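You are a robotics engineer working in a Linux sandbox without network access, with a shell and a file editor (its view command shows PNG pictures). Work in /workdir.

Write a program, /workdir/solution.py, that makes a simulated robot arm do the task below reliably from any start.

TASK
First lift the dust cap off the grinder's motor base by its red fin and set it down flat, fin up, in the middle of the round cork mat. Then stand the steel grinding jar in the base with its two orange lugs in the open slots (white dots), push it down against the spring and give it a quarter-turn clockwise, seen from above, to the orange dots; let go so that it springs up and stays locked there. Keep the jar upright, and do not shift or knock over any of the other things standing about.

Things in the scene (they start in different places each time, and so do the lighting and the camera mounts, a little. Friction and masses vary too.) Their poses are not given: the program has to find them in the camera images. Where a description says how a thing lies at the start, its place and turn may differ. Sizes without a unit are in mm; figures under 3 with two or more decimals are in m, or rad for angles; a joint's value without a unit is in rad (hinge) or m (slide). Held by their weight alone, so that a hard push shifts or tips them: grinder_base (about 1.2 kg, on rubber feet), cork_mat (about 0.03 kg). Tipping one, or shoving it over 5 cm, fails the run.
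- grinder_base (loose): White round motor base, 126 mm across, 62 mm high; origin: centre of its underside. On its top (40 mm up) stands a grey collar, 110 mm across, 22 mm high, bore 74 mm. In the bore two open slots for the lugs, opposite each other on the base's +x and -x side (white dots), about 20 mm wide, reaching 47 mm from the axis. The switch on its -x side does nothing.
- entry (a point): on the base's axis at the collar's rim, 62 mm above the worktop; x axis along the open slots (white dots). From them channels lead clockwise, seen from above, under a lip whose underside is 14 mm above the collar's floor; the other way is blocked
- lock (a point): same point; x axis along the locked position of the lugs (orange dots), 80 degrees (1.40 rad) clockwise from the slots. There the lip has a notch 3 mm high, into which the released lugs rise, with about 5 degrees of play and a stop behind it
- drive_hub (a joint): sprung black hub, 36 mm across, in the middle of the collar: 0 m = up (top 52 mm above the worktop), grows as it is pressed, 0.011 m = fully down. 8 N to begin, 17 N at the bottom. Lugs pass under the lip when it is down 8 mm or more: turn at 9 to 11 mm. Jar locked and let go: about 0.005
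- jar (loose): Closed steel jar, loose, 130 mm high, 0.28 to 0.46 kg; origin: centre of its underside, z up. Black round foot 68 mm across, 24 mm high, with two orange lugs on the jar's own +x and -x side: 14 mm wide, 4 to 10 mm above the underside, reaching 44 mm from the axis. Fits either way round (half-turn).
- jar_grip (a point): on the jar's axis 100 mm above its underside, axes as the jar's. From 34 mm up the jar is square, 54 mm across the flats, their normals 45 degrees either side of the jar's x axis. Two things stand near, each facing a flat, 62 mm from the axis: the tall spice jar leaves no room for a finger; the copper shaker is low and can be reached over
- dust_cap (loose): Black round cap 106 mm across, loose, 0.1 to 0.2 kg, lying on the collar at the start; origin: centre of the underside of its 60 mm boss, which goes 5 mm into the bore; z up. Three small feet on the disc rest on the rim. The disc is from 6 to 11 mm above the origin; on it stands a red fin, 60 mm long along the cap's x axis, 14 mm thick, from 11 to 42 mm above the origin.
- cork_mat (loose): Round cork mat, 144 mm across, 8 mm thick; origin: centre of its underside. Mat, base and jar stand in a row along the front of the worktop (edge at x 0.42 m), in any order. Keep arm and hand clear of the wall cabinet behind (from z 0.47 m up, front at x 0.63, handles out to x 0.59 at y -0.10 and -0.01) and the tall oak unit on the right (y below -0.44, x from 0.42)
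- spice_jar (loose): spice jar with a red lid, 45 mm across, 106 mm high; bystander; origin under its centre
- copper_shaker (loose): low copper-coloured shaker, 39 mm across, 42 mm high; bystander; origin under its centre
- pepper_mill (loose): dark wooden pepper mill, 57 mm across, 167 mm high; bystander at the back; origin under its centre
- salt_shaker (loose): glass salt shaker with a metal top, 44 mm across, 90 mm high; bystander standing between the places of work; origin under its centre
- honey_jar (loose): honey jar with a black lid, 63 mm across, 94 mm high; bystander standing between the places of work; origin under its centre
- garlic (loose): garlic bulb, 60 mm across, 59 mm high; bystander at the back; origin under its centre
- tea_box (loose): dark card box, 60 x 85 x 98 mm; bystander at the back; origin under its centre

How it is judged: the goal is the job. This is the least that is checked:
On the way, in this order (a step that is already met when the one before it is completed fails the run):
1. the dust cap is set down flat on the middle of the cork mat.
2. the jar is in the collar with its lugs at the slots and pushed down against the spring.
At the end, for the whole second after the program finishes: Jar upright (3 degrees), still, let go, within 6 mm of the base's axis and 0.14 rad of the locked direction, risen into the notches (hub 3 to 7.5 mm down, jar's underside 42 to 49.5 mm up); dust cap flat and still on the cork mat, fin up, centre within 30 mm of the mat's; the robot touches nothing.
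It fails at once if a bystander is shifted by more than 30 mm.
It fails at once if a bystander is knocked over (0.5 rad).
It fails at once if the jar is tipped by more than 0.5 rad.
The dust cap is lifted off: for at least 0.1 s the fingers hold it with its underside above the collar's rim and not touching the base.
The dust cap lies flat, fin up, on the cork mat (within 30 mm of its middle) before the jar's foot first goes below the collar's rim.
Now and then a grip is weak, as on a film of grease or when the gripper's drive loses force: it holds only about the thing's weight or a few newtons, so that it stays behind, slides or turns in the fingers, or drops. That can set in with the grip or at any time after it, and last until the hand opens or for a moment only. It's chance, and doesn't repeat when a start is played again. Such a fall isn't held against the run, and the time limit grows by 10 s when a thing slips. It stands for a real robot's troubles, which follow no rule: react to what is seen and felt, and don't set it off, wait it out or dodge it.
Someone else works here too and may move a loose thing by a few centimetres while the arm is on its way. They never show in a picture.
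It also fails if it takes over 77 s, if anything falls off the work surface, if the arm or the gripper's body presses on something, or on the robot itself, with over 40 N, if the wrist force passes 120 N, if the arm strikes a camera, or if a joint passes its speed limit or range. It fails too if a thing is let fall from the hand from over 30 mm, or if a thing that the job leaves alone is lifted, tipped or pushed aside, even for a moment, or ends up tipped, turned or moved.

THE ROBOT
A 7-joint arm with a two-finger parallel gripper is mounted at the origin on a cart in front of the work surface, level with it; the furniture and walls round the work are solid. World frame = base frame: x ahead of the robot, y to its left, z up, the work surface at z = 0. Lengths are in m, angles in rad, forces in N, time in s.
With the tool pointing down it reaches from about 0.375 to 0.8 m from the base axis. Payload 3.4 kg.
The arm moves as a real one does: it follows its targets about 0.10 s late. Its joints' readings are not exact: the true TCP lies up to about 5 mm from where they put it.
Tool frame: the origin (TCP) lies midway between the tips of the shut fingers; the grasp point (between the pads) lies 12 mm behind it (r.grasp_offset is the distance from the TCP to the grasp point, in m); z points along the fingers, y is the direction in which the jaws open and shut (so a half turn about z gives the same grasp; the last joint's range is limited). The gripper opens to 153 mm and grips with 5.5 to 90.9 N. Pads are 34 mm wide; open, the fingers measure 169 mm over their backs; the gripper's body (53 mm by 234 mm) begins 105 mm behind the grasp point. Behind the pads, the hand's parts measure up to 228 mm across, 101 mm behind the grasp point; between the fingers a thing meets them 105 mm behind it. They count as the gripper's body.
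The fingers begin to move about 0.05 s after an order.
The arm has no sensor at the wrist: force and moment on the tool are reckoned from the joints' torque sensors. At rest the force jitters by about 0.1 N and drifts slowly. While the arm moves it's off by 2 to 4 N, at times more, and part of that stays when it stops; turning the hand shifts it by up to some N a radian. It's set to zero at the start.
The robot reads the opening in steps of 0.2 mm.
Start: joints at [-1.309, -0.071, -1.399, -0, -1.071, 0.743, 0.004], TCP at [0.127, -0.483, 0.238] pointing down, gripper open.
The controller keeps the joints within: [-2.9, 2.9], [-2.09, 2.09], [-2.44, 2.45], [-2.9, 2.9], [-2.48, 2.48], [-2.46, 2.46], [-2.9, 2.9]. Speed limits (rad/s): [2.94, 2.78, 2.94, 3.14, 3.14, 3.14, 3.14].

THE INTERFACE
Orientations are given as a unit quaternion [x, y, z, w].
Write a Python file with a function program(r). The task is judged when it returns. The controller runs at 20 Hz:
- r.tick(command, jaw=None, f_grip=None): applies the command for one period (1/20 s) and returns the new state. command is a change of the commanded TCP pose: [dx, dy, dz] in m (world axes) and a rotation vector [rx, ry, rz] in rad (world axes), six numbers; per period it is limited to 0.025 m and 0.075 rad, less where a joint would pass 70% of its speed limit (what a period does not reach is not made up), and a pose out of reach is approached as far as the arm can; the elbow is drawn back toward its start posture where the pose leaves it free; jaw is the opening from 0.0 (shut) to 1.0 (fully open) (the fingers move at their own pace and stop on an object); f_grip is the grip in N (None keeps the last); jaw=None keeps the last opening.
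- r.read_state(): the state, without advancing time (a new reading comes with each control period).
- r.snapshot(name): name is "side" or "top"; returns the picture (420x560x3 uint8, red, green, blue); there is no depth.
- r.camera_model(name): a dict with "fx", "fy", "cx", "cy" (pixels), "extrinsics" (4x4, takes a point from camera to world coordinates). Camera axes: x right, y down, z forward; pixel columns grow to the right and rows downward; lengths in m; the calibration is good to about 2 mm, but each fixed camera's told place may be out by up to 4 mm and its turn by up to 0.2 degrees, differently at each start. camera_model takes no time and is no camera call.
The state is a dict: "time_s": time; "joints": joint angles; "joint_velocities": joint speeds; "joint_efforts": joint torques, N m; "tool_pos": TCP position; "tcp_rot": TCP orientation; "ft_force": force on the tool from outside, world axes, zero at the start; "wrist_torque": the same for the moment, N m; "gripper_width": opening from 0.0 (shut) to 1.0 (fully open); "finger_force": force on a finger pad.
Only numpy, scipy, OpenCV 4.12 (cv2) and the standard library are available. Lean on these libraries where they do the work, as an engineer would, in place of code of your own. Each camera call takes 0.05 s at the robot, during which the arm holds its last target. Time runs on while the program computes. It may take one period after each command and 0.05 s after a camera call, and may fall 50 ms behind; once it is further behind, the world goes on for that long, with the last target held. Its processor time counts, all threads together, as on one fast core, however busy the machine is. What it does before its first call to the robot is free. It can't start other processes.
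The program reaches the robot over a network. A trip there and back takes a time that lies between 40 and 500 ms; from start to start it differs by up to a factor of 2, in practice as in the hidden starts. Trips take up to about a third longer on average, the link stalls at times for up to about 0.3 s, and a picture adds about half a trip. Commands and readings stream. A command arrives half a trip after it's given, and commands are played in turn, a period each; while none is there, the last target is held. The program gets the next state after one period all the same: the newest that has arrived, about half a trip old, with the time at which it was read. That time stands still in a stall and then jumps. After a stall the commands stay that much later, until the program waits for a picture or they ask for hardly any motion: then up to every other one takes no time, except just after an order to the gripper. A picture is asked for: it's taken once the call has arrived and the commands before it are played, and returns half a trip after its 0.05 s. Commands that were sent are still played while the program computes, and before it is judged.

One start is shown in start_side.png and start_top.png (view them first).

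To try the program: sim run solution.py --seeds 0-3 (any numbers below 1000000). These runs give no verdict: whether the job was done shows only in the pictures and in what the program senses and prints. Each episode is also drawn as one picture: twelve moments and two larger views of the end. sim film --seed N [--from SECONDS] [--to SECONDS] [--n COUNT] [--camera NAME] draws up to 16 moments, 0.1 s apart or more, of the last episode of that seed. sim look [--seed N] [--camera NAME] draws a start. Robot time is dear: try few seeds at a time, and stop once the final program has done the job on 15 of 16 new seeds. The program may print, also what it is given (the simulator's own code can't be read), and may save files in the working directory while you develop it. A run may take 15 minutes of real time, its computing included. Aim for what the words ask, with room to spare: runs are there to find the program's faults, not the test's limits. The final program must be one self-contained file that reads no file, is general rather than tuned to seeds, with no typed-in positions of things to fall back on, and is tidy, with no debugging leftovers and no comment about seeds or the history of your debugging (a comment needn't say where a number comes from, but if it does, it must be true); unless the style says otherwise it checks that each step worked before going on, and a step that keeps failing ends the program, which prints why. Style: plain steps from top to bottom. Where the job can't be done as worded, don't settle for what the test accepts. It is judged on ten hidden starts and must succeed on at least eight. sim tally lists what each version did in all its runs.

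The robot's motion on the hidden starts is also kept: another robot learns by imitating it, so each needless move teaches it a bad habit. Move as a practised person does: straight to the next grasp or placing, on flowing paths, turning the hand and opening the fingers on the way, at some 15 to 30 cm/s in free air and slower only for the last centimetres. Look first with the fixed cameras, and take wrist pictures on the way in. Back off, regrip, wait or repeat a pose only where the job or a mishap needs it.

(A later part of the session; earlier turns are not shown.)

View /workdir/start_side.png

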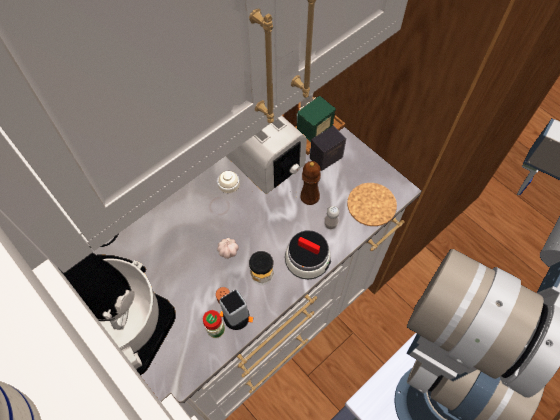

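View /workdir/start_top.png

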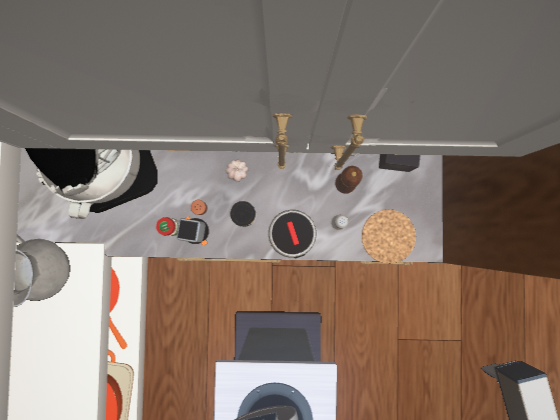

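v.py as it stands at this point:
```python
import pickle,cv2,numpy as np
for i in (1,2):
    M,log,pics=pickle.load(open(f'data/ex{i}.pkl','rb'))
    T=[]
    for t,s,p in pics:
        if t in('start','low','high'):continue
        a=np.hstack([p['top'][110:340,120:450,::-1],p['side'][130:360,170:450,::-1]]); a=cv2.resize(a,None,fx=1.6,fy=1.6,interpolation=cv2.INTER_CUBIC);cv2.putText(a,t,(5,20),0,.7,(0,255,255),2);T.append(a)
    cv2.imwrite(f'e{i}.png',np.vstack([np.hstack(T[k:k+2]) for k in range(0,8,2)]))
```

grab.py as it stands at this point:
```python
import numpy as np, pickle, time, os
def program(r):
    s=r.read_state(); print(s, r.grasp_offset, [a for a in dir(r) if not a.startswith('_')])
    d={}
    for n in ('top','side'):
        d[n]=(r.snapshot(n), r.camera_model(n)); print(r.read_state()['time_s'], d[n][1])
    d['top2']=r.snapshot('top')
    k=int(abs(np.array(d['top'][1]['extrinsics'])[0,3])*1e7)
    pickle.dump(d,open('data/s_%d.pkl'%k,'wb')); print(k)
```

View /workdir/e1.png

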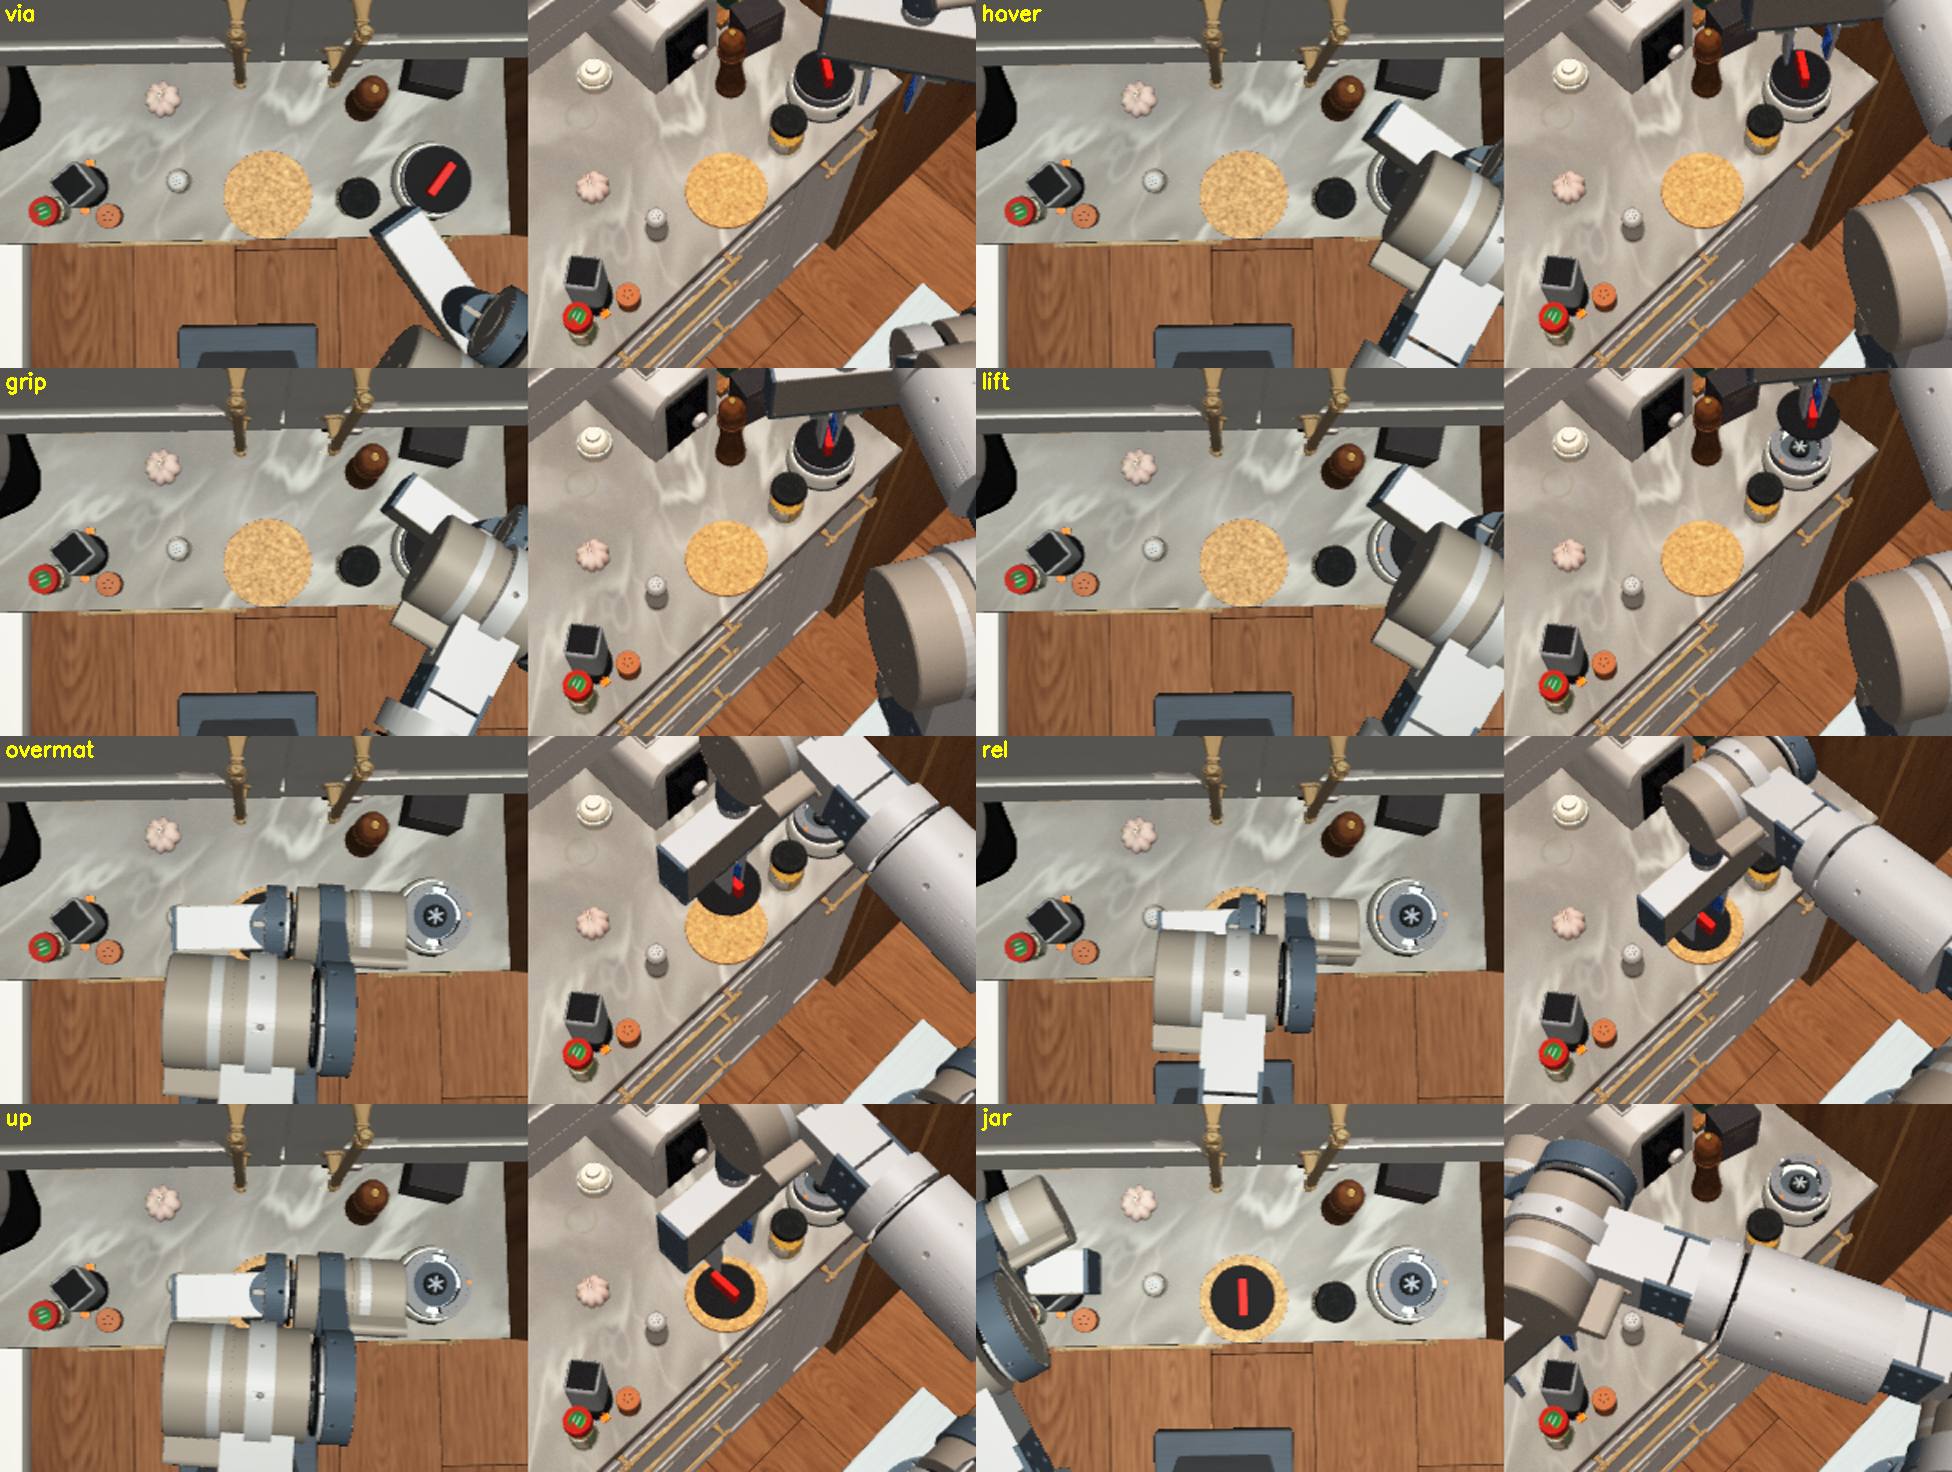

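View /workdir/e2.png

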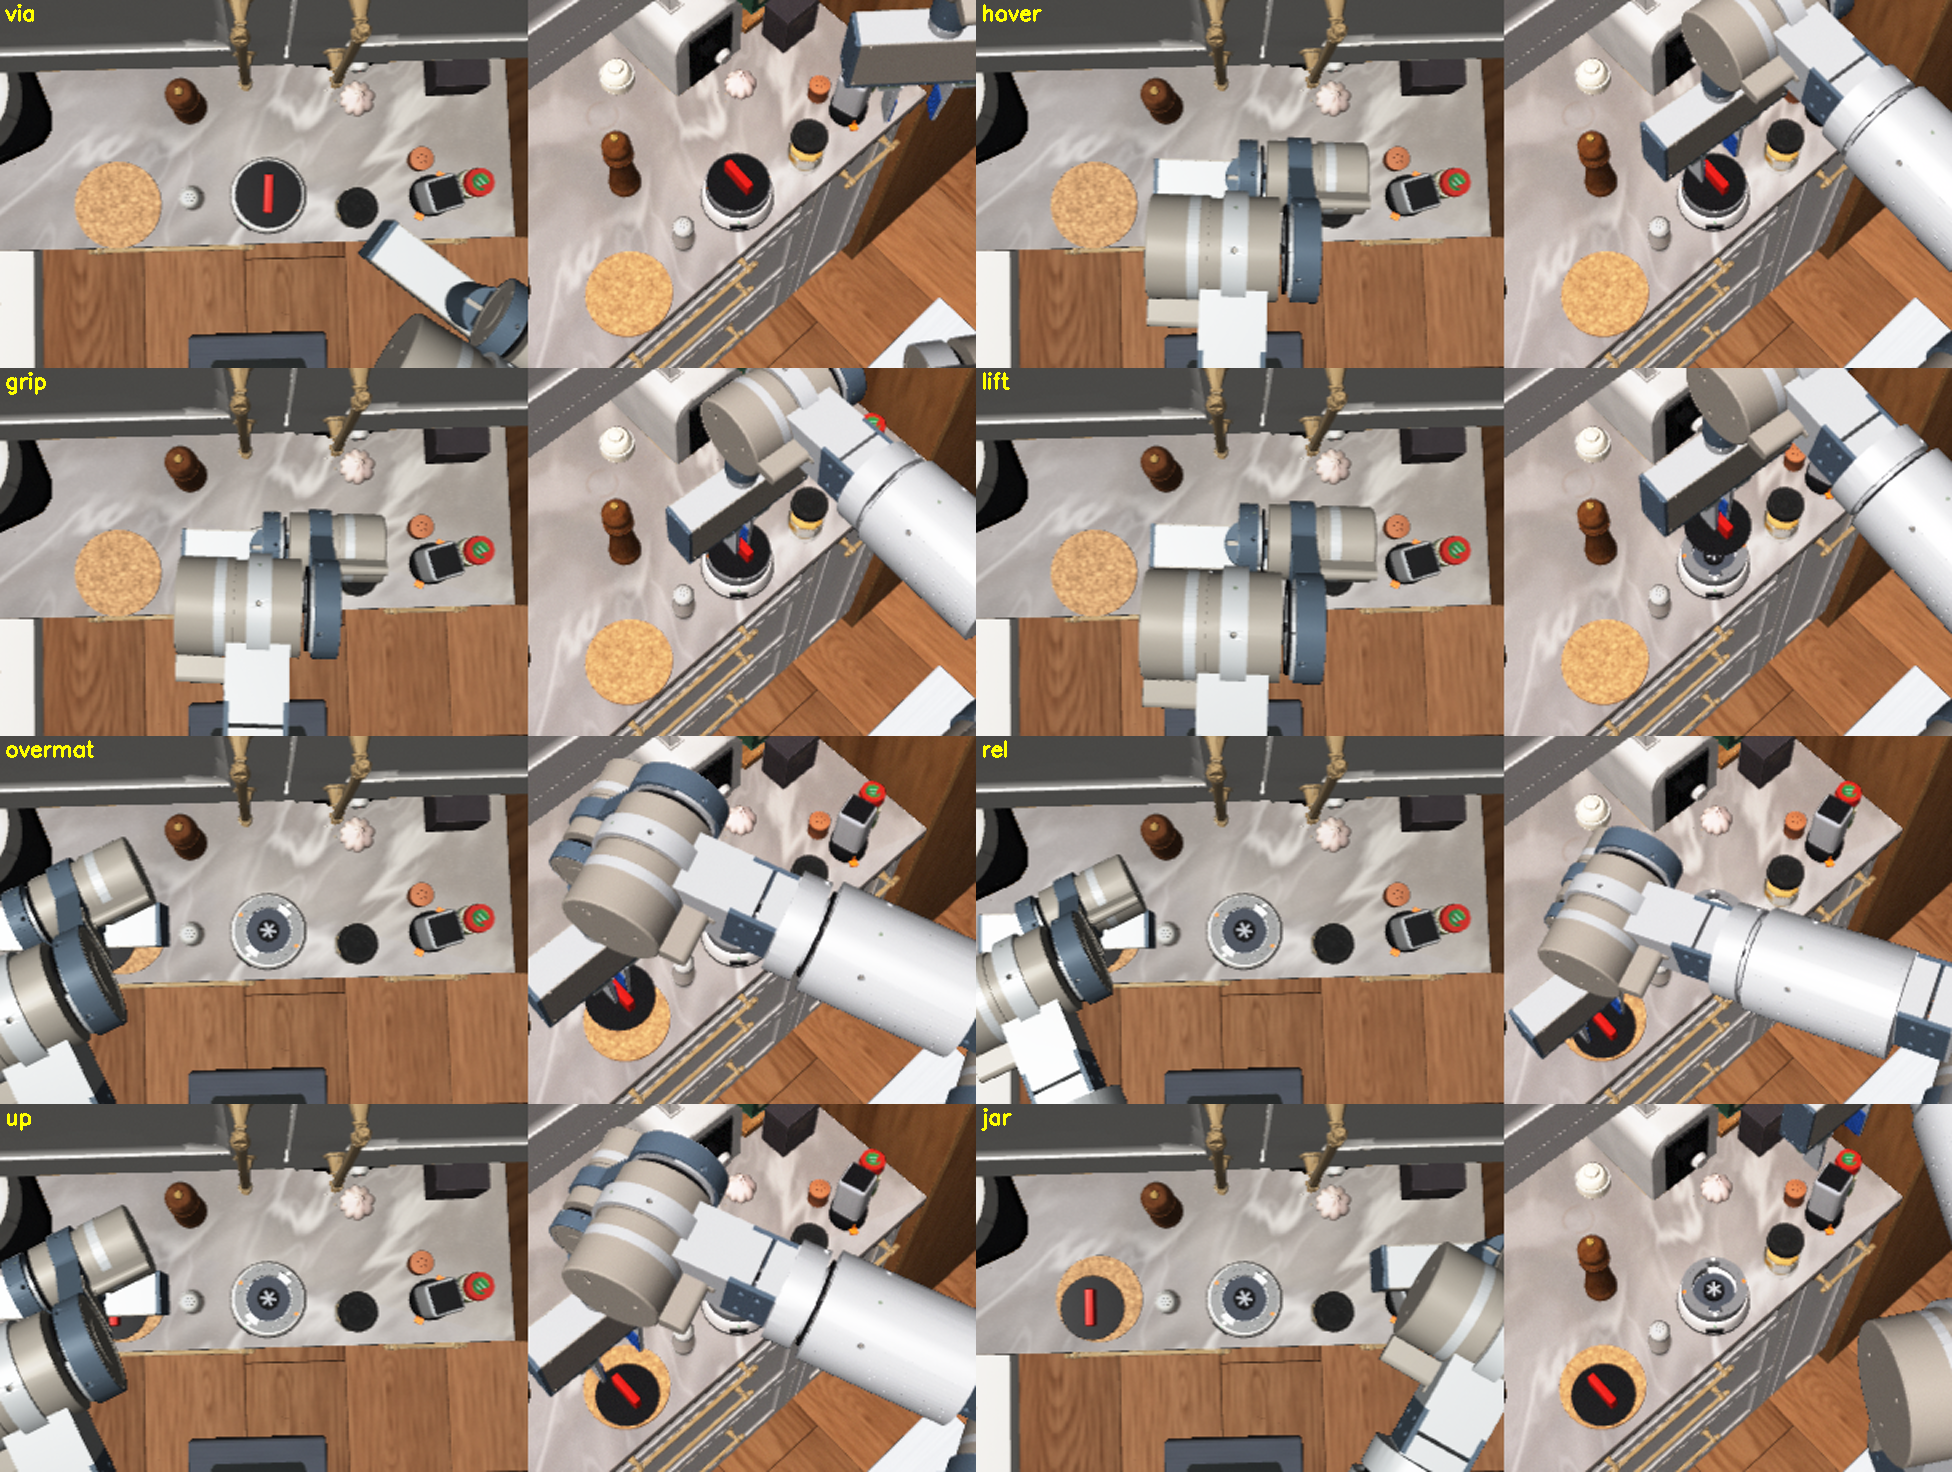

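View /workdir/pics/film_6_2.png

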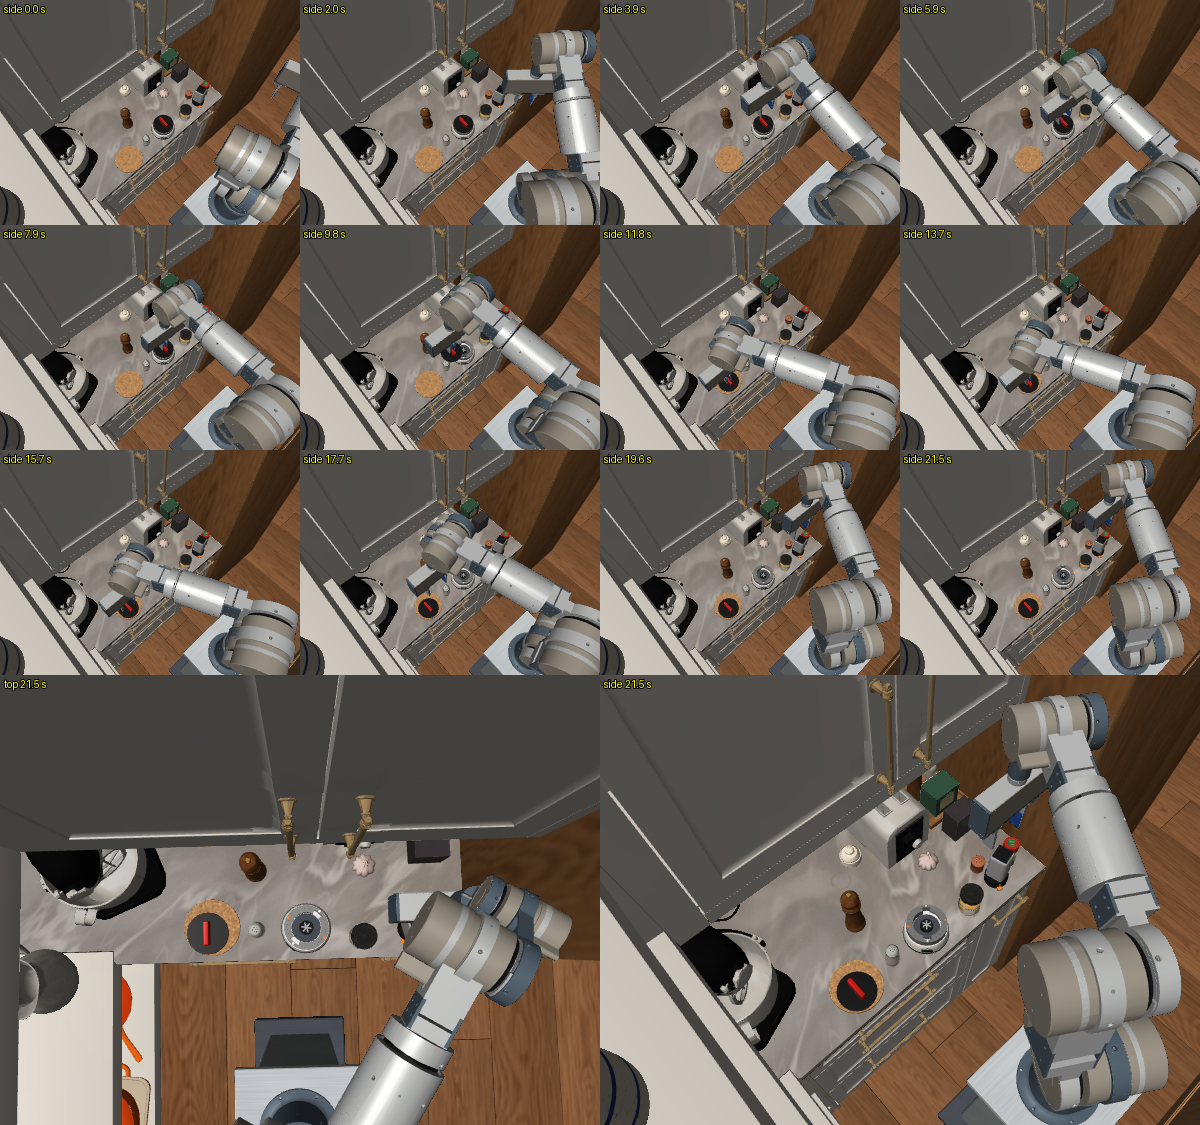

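```bash
cd /workdir; cat > u.py <<'E'
import pickle,cv2,numpy as np
def proj(m,P):
    E=np.array(m['extrinsics']);q=(P-E[:3,3])@E[:3,:3]
    return np.stack([m['fx']*q[...,0]/q[...,2]+m['cx'],m['fy']*q[...,1]/q[...,2]+m['cy']],-1)
def ortho(im,m,c,z,h=.08,n=480):
    g=np.linspace(h,-h,n);X,Y=np.meshgrid(c[0]+g,c[1]+g,indexing='ij')
    uv=proj(m,np.stack([X,Y,X*0+z],-1)).astype(np.float32)
    return cv2.remap(im[...,::-1].copy(),uv[...,0],uv[...,1],cv2.INTER_CUBIC)
E
cat > v.py <<'E'
from u import *
rows=[]
for i,c,j in ((1,(.508,-.303),(.51,.265)),(2,(.504,-.03),(.49,-.30))):
    M,log,pics=pickle.load(open(f'data/ex{i}.pkl','rb'))
    rows.append(np.hstack([ortho(pics[k][2][n],M[n],c,.062) for k in (-1,0) for n in M]))
    rows.append(np.hstack([ortho(pics[0][2][n],M[n],j,z) for z in (.13,.01) for n in M]))
cv2.imwrite('t.png',np.vstack(rows))
# kinematics: planar chain
from scipy.optimize import least_squares
Q=np.array([s['joints'] for c,s in log]);P=np.array([s['tool_pos'] for c,s in log])
print(np.c_[Q,Q[:,1]-Q[:,2]-Q[:,4]+Q[:,5]][::60].round(3))
a1=Q[:,1];a2=a1-Q[:,2];a3=a2-Q[:,4]
rr=np.hypot(P[:,0],P[:,1]);o=np.ones(len(rr))
A=np.vstack([np.c_[np.sin(a1),np.sin(a2),np.sin(a3),o,0*o],np.c_[np.cos(a1),np.cos(a2),np.cos(a3),0*o,o]])
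print(np.linalg.lstsq(A,np.r_[rr,P[:,2]],rcond=None)[:2])
for c,s in log[95:150]: print(round(s['time_s'],2),c[2].round(4),s['tool_pos'][2].round(4),s['ft_force'].round(1),s['wrist_torque'].round(2),round(s['gripper_width']*153,1),round(s['finger_force'],1))
E
python3 v.py
```

View /workdir/t.png

```text
[[-1.309e+00 -7.000e-02 -1.400e+00  0.000e+00 -1.071e+00  7.430e-01
   4.000e-03  3.143e+00]
 [-1.430e-01 -1.250e-01 -1.510e+00  0.000e+00 -1.084e+00  6.730e-01
   3.500e-02  3.142e+00]
 [-5.800e-02 -6.000e-03 -1.662e+00 -0.000e+00 -9.740e-01  5.100e-01
   1.000e-03  3.141e+00]
 [ 4.100e-01  5.100e-02 -1.421e+00 -0.000e+00 -9.890e-01  6.810e-01
   4.100e-01  3.142e+00]
 [ 4.180e-01  1.480e-01 -1.611e+00  0.000e+00 -8.910e-01  4.910e-01
   4.180e-01  3.142e+00]
 [ 3.340e-01  1.200e-02 -1.458e+00  0.000e+00 -1.007e+00  6.650e-01
   3.340e-01  3.142e+00]]
(array([ 0.30209321,  0.44021594,  0.14052987, -0.00070643, -0.06519012]), array([0.0003305]))
5.87 0.1051 0.1189 [-0.3 -0.7  1.3] [ 0.08 -0.02  0.02] 61.2 0.0
5.91 0.1005 0.1154 [-0.7  2.5  0.6] [-0.09 -0.02  0.09] 61.2 0.0
5.95 0.0959 0.1113 [ 1.4  1.3 -1. ] [-0.12  0.08 -0.09] 61.2 0.0
6.02 0.0915 0.1046 [-0.3  1.  -1.4] [-0.15  0.03  0.03] 61.2 0.0
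6.07 0.0874 0.0996 [-0.9  0.5  0.3] [ 0.01 -0.01  0.06] 61.2 0.0
6.11 0.0837 0.0956 [0.6 1.2 0.3] [-0.02  0.03 -0.04] 61.2 0.0
6.17 0.0805 0.0904 [-0.1  0.4 -0.1] [-0.01  0.01  0.01] 61.2 0.0
6.22 0.0781 0.0864 [1.6 0.5 0.8] [ 0.07  0.06 -0.1 ] 61.2 0.0
6.27 0.0766 0.0829 [-0.2 -1.  -1.7] [-0.07  0.01  0.01] 61.2 0.0
6.31 0.076 0.0804 [ 1.5 -1.4 -1. ] [ 0.02  0.07 -0.13] 61.2 0.0
6.36 0.076 0.0782 [-1.  -0.  -1.8] [-0.09 -0.01  0.09] 61.2 0.0
6.41 0.076 0.0767 [-0.3  1.7 -0.3] [-0.06 -0.    0.05] 61.2 0.0
6.47 0.076 0.0762 [-2.4  1.3 -0.6] [-0.07 -0.06  0.19] 61.2 0.0
6.52 0.076 0.0762 [-2.6  0.  -0.5] [-0.03 -0.09  0.2 ] 61.2 0.0
6.57 0.076 0.0763 [-1.9  0.4 -0.3] [-0.02 -0.05  0.14] 61.2 0.0
6.61 0.076 0.0763 [-2.2  0.9 -0.4] [-0.05 -0.07  0.18] 61.2 0.0
6.67 0.076 0.0764 [-1.9  0.9 -0.1] [-0.06 -0.06  0.15] 61.2 0.0
6.71 0.076 0.0764 [-1.2  0.5 -0.6] [-0.08 -0.04  0.11] 61.2 0.0
6.76 0.076 0.0764 [-0.8  0.7 -0.6] [-0.07 -0.03  0.08] 56.3 0.0
6.81 0.076 0.0765 [-0.4  0.5 -0.3] [-0.06  0.01  0.05] 47.5 0.0
6.86 0.076 0.0765 [-0.7  1.  -0. ] [-0.05 -0.01  0.06] 37.1 0.0
6.91 0.076 0.0766 [-0.8  1.2 -0.5] [-0.1  -0.02  0.07] 26.2 0.0
6.96 0.076 0.0767 [-0.8  4.9  0.6] [ 0.43 -0.06  0.07] 15.3 0.5
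7.02 0.076 0.0767 [-1.1  0.1  0.5] [-0.07  0.06  0.08] 13.8 40.0
7.07 0.076 0.0767 [-1.   0.5 -0.3] [-0.03  0.02  0.09] 13.8 40.0
7.12 0.076 0.0767 [-1.1  0.5 -0.3] [-0.02 -0.    0.09] 13.8 40.0
7.17 0.076 0.0767 [-1.1  0.6 -0.3] [-0.01 -0.    0.09] 13.8 40.0
7.21 0.076 0.0767 [-1.7  0.9 -0.1] [0.02 0.   0.13] 13.8 40.0
7.27 0.076 0.0767 [-2.   1.  -0.3] [ 0.01 -0.02  0.16] 13.8 40.0
7.31 0.076 0.0767 [-1.8  0.8 -0.2] [ 0.02 -0.01  0.14] 13.8 40.0
7.35 0.076 0.0767 [-1.9  1.5 -0.6] [-0.02 -0.04  0.16] 13.8 40.0
7.42 0.076 0.0768 [-1.2  1.6 -0.7] [-0.02 -0.05  0.12] 13.8 40.0
7.47 0.076 0.0768 [-1.6  1.7 -0.9] [-0.05 -0.07  0.14] 13.8 40.0
7.52 0.076 0.0768 [-1.7  1.5 -1.1] [-0.06 -0.06  0.15] 13.8 40.0
7.57 0.076 0.0768 [-2.1  1.6 -0.9] [-0.05 -0.1   0.18] 13.8 40.0
7.62 0.076 0.0768 [-1.6  1.1 -0.8] [-0.01 -0.07  0.15] 13.8 40.0
7.91 0.0776 0.0767 [-1.3  0.8 -1.9] [-0.08 -0.03  0.1 ] 13.8 40.0
7.94 0.082 0.0767 [-1.   0.6 -1.4] [-0.04 -0.07  0.11] 13.8 40.0
8.01 0.0887 0.077 [ 1.1  0.1 -1.8] [ 0.01 -0.01 -0.06] 13.8 40.0
8.05 0.0972 0.0781 [ 1.   3.  -1.9] [-0.07 -0.01 -0.03] 13.8 40.0
8.11 0.107 0.0822 [ 0.2  0.1 -3.1] [-0.04  0.07 -0.04] 13.8 40.0
8.15 0.1176 0.0871 [-0.4 -0.6 -3.6] [-0.05  0.03  0.02] 13.8 40.0
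8.2 0.1284 0.0953 [ 0.4  1.9 -4.3] [-0.22  0.05 -0.01] 13.8 40.0
8.24 0.139 0.1037 [-0.7  1.8 -3.5] [-0.18  0.01  0.06] 13.8 40.0
8.3 0.1488 0.1171 [-0.4  3.  -3.7] [-0.3   0.01  0.06] 13.8 40.0
8.35 0.1573 0.1291 [-0.6  1.5 -0.8] [-0.05 -0.03  0.08] 13.8 40.0
8.41 0.164 0.1425 [ 1.9  0.8 -1.6] [-0.13  0.07 -0.12] 13.8 40.0
8.46 0.1684 0.1529 [ 1.8 -0.2 -1.3] [-0.08  0.08 -0.13] 13.8 40.0
8.51 0.17 0.1617 [-0.4  2.1 -0.5] [-0.14  0.    0.06] 13.8 40.0
8.56 0.17 0.1682 [-1.5  1.2 -0.9] [-0.17 -0.03  0.13] 13.8 40.0
8.6 0.17 0.1717 [1.1 0.4 0.3] [-0.04  0.06 -0.06] 13.8 40.0
8.66 0.17 0.1734 [ 0.7  0.4 -0.1] [-0.03 -0.   -0.02] 13.8 40.0
8.7 0.17 0.1731 [-1.   0.6 -2. ] [-0.13 -0.03  0.08] 13.8 40.0
8.76 0.17 0.1716 [-0.2 -0.4 -2.8] [-0.12  0.04  0.  ] 13.8 40.0
8.81 0.17 0.1703 [ 1.7 -1.1 -0.6] [ 0.1   0.08 -0.15] 13.8 40.0
```

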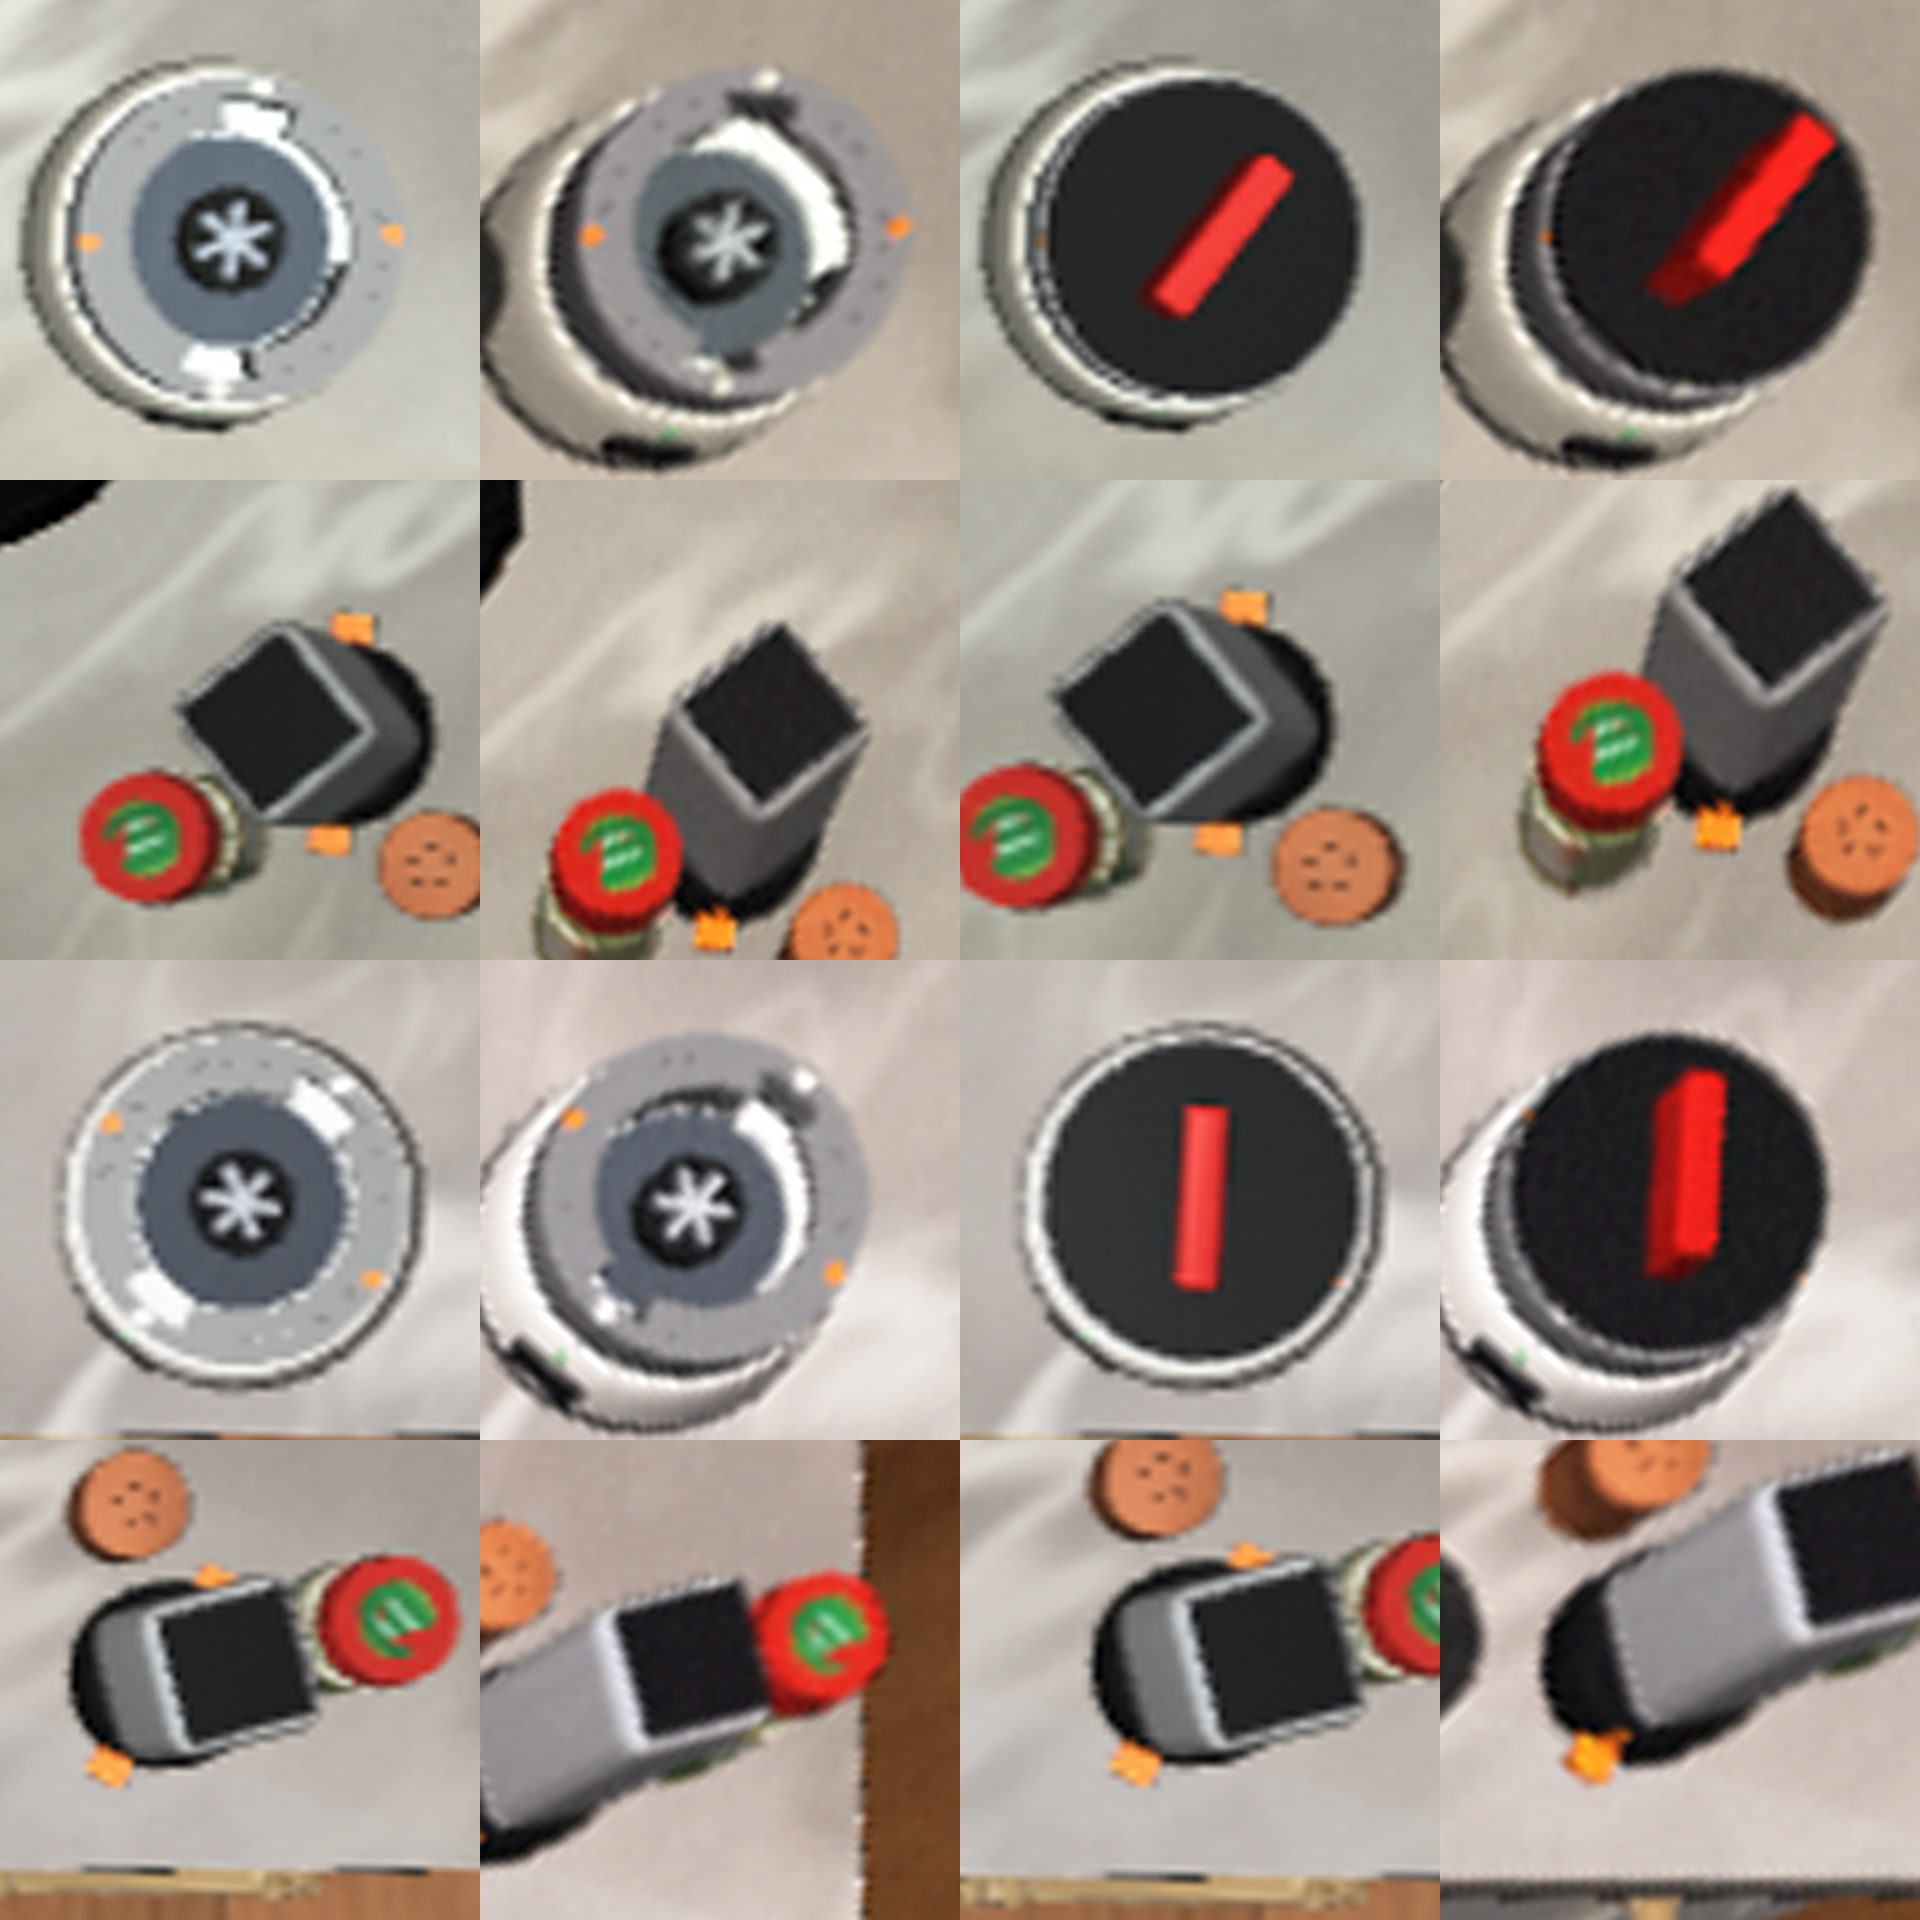

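```bash
cd /workdir; cat > grab.py <<'E'
import numpy as np, pickle
def program(r):
    d={n:(r.snapshot(n), r.camera_model(n)) for n in ('top','side')}
    k=int(abs(np.array(d['top'][1]['extrinsics'])[0,3])*1e7)
    pickle.dump(d,open('data/s_%d.pkl'%k,'wb')); print('KEY',k)
E
sim run grab.py --seeds 4-15 | awk '/^seed/{s=$2+0} /KEY/{system("mv data/s_"$2".pkl data/"s".pkl")}'; ls data
cat > v.py <<'E'
from u import *
T=[]
for i,ks in ((1,(6,8,4)),(2,(3,6,10))):
  M,log,pics=pickle.load(open(f'data/ex{i}.pkl','rb'))
  for k in ks:
    t,s,p=pics[k];print(t,s['tool_pos'].round(4),s['joints'].round(3))
  print(M)
M,log,pics=pickle.load(open(f'data/ex1.pkl','rb'))
for k in (6,8):
    p=pics[k][2];R=[]
    for n,(v,u) in (('top',(170,190)),('side',(90,230))):
        a=cv2.resize(p[n][v:v+220,u:u+240,::-1],None,fx=4,fy=4,interpolation=cv2.INTER_CUBIC);R.append(a)
    T.append(np.hstack(R))
cv2.imwrite('t.png',np.vstack(T))
E
python3 v.py
```

View /workdir/t.png

```text
0.pkl
1.pkl
10.pkl
11.pkl
12.pkl
13.pkl
14.pkl
15.pkl
2.pkl
3.pkl
4.pkl
5.pkl
6.pkl
7.pkl
8.pkl
9.pkl
ex1.pkl
ex2.pkl
overmat [ 0.4901 -0.0382  0.1707] [-0.074 -0.091 -1.55   0.    -1.057  0.625 -0.074]
rel [ 0.4903 -0.0383  0.0254] [-0.074  0.003 -1.76  -0.    -0.944  0.434 -0.074]
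grip [ 0.5083 -0.3034  0.0766] [-0.535  0.245 -1.408 -0.    -0.876  0.613  0.123]
{'top': {'fx': 531.1452731072665, 'fy': 531.1452731072665, 'cx': 281.16221515775413, 'cy': 204.55898645959164, 'extrinsics': array([[-0.01935233, -0.99753083,  0.06751092,  0.46680917],
       [-0.9997911 ,  0.01886359, -0.00786938, -0.01358125],
       [ 0.00657645, -0.06764911, -0.9976875 ,  1.39210457],
       [ 0.        ,  0.        ,  0.        ,  1.        ]])}, 'side': {'fx': 523.8281883166791, 'fy': 523.8281883166791, 'cx': 274.3100768507183, 'cy': 220.66919682424853, 'extrinsics': array([[-0.69843285, -0.63417705,  0.3316791 ,  0.09398098],
       [-0.71566757,  0.62108465, -0.31948988,  0.41214025],
       [-0.00338765, -0.4605142 , -0.88764587,  1.33736027],
       [ 0.        ,  0.        ,  0.        ,  1.        ]])}}
hover [ 0.5024 -0.0309  0.1247] [-5.800e-02 -3.600e-02 -1.593e+00  0.000e+00 -1.011e+00  5.770e-01
  1.000e-03]
overmat [0.4967 0.2181 0.1706] [ 0.417  0.056 -1.417 -0.    -0.986  0.683  0.417]
jar [ 0.52   -0.3112  0.1706] [-0.536  0.24  -1.231 -0.    -0.905  0.765 -0.536]
{'top': {'fx': 531.1452731072665, 'fy': 531.1452731072665, 'cx': 281.16221515775413, 'cy': 204.55898645959164, 'extrinsics': array([[-0.02904448, -0.99567513,  0.0882466 ,  0.4513278 ],
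       [-0.99956588,  0.02936756,  0.00236476, -0.02014936],
       [-0.00494612, -0.08813961, -0.99609585,  1.41873904],
       [ 0.        ,  0.        ,  0.        ,  1.        ]])}, 'side': {'fx': 523.8281883166791, 'fy': 523.8281883166791, 'cx': 274.3100768507183, 'cy': 220.66919682424853, 'extrinsics': array([[-0.66241091, -0.66062276,  0.35325537,  0.09850675],
       [-0.74901137,  0.59280182, -0.29591885,  0.40585551],
       [-0.0139197 , -0.46061216, -0.88749236,  1.33209361],
       [ 0.        ,  0.        ,  0.        ,  1.        ]])}}
```

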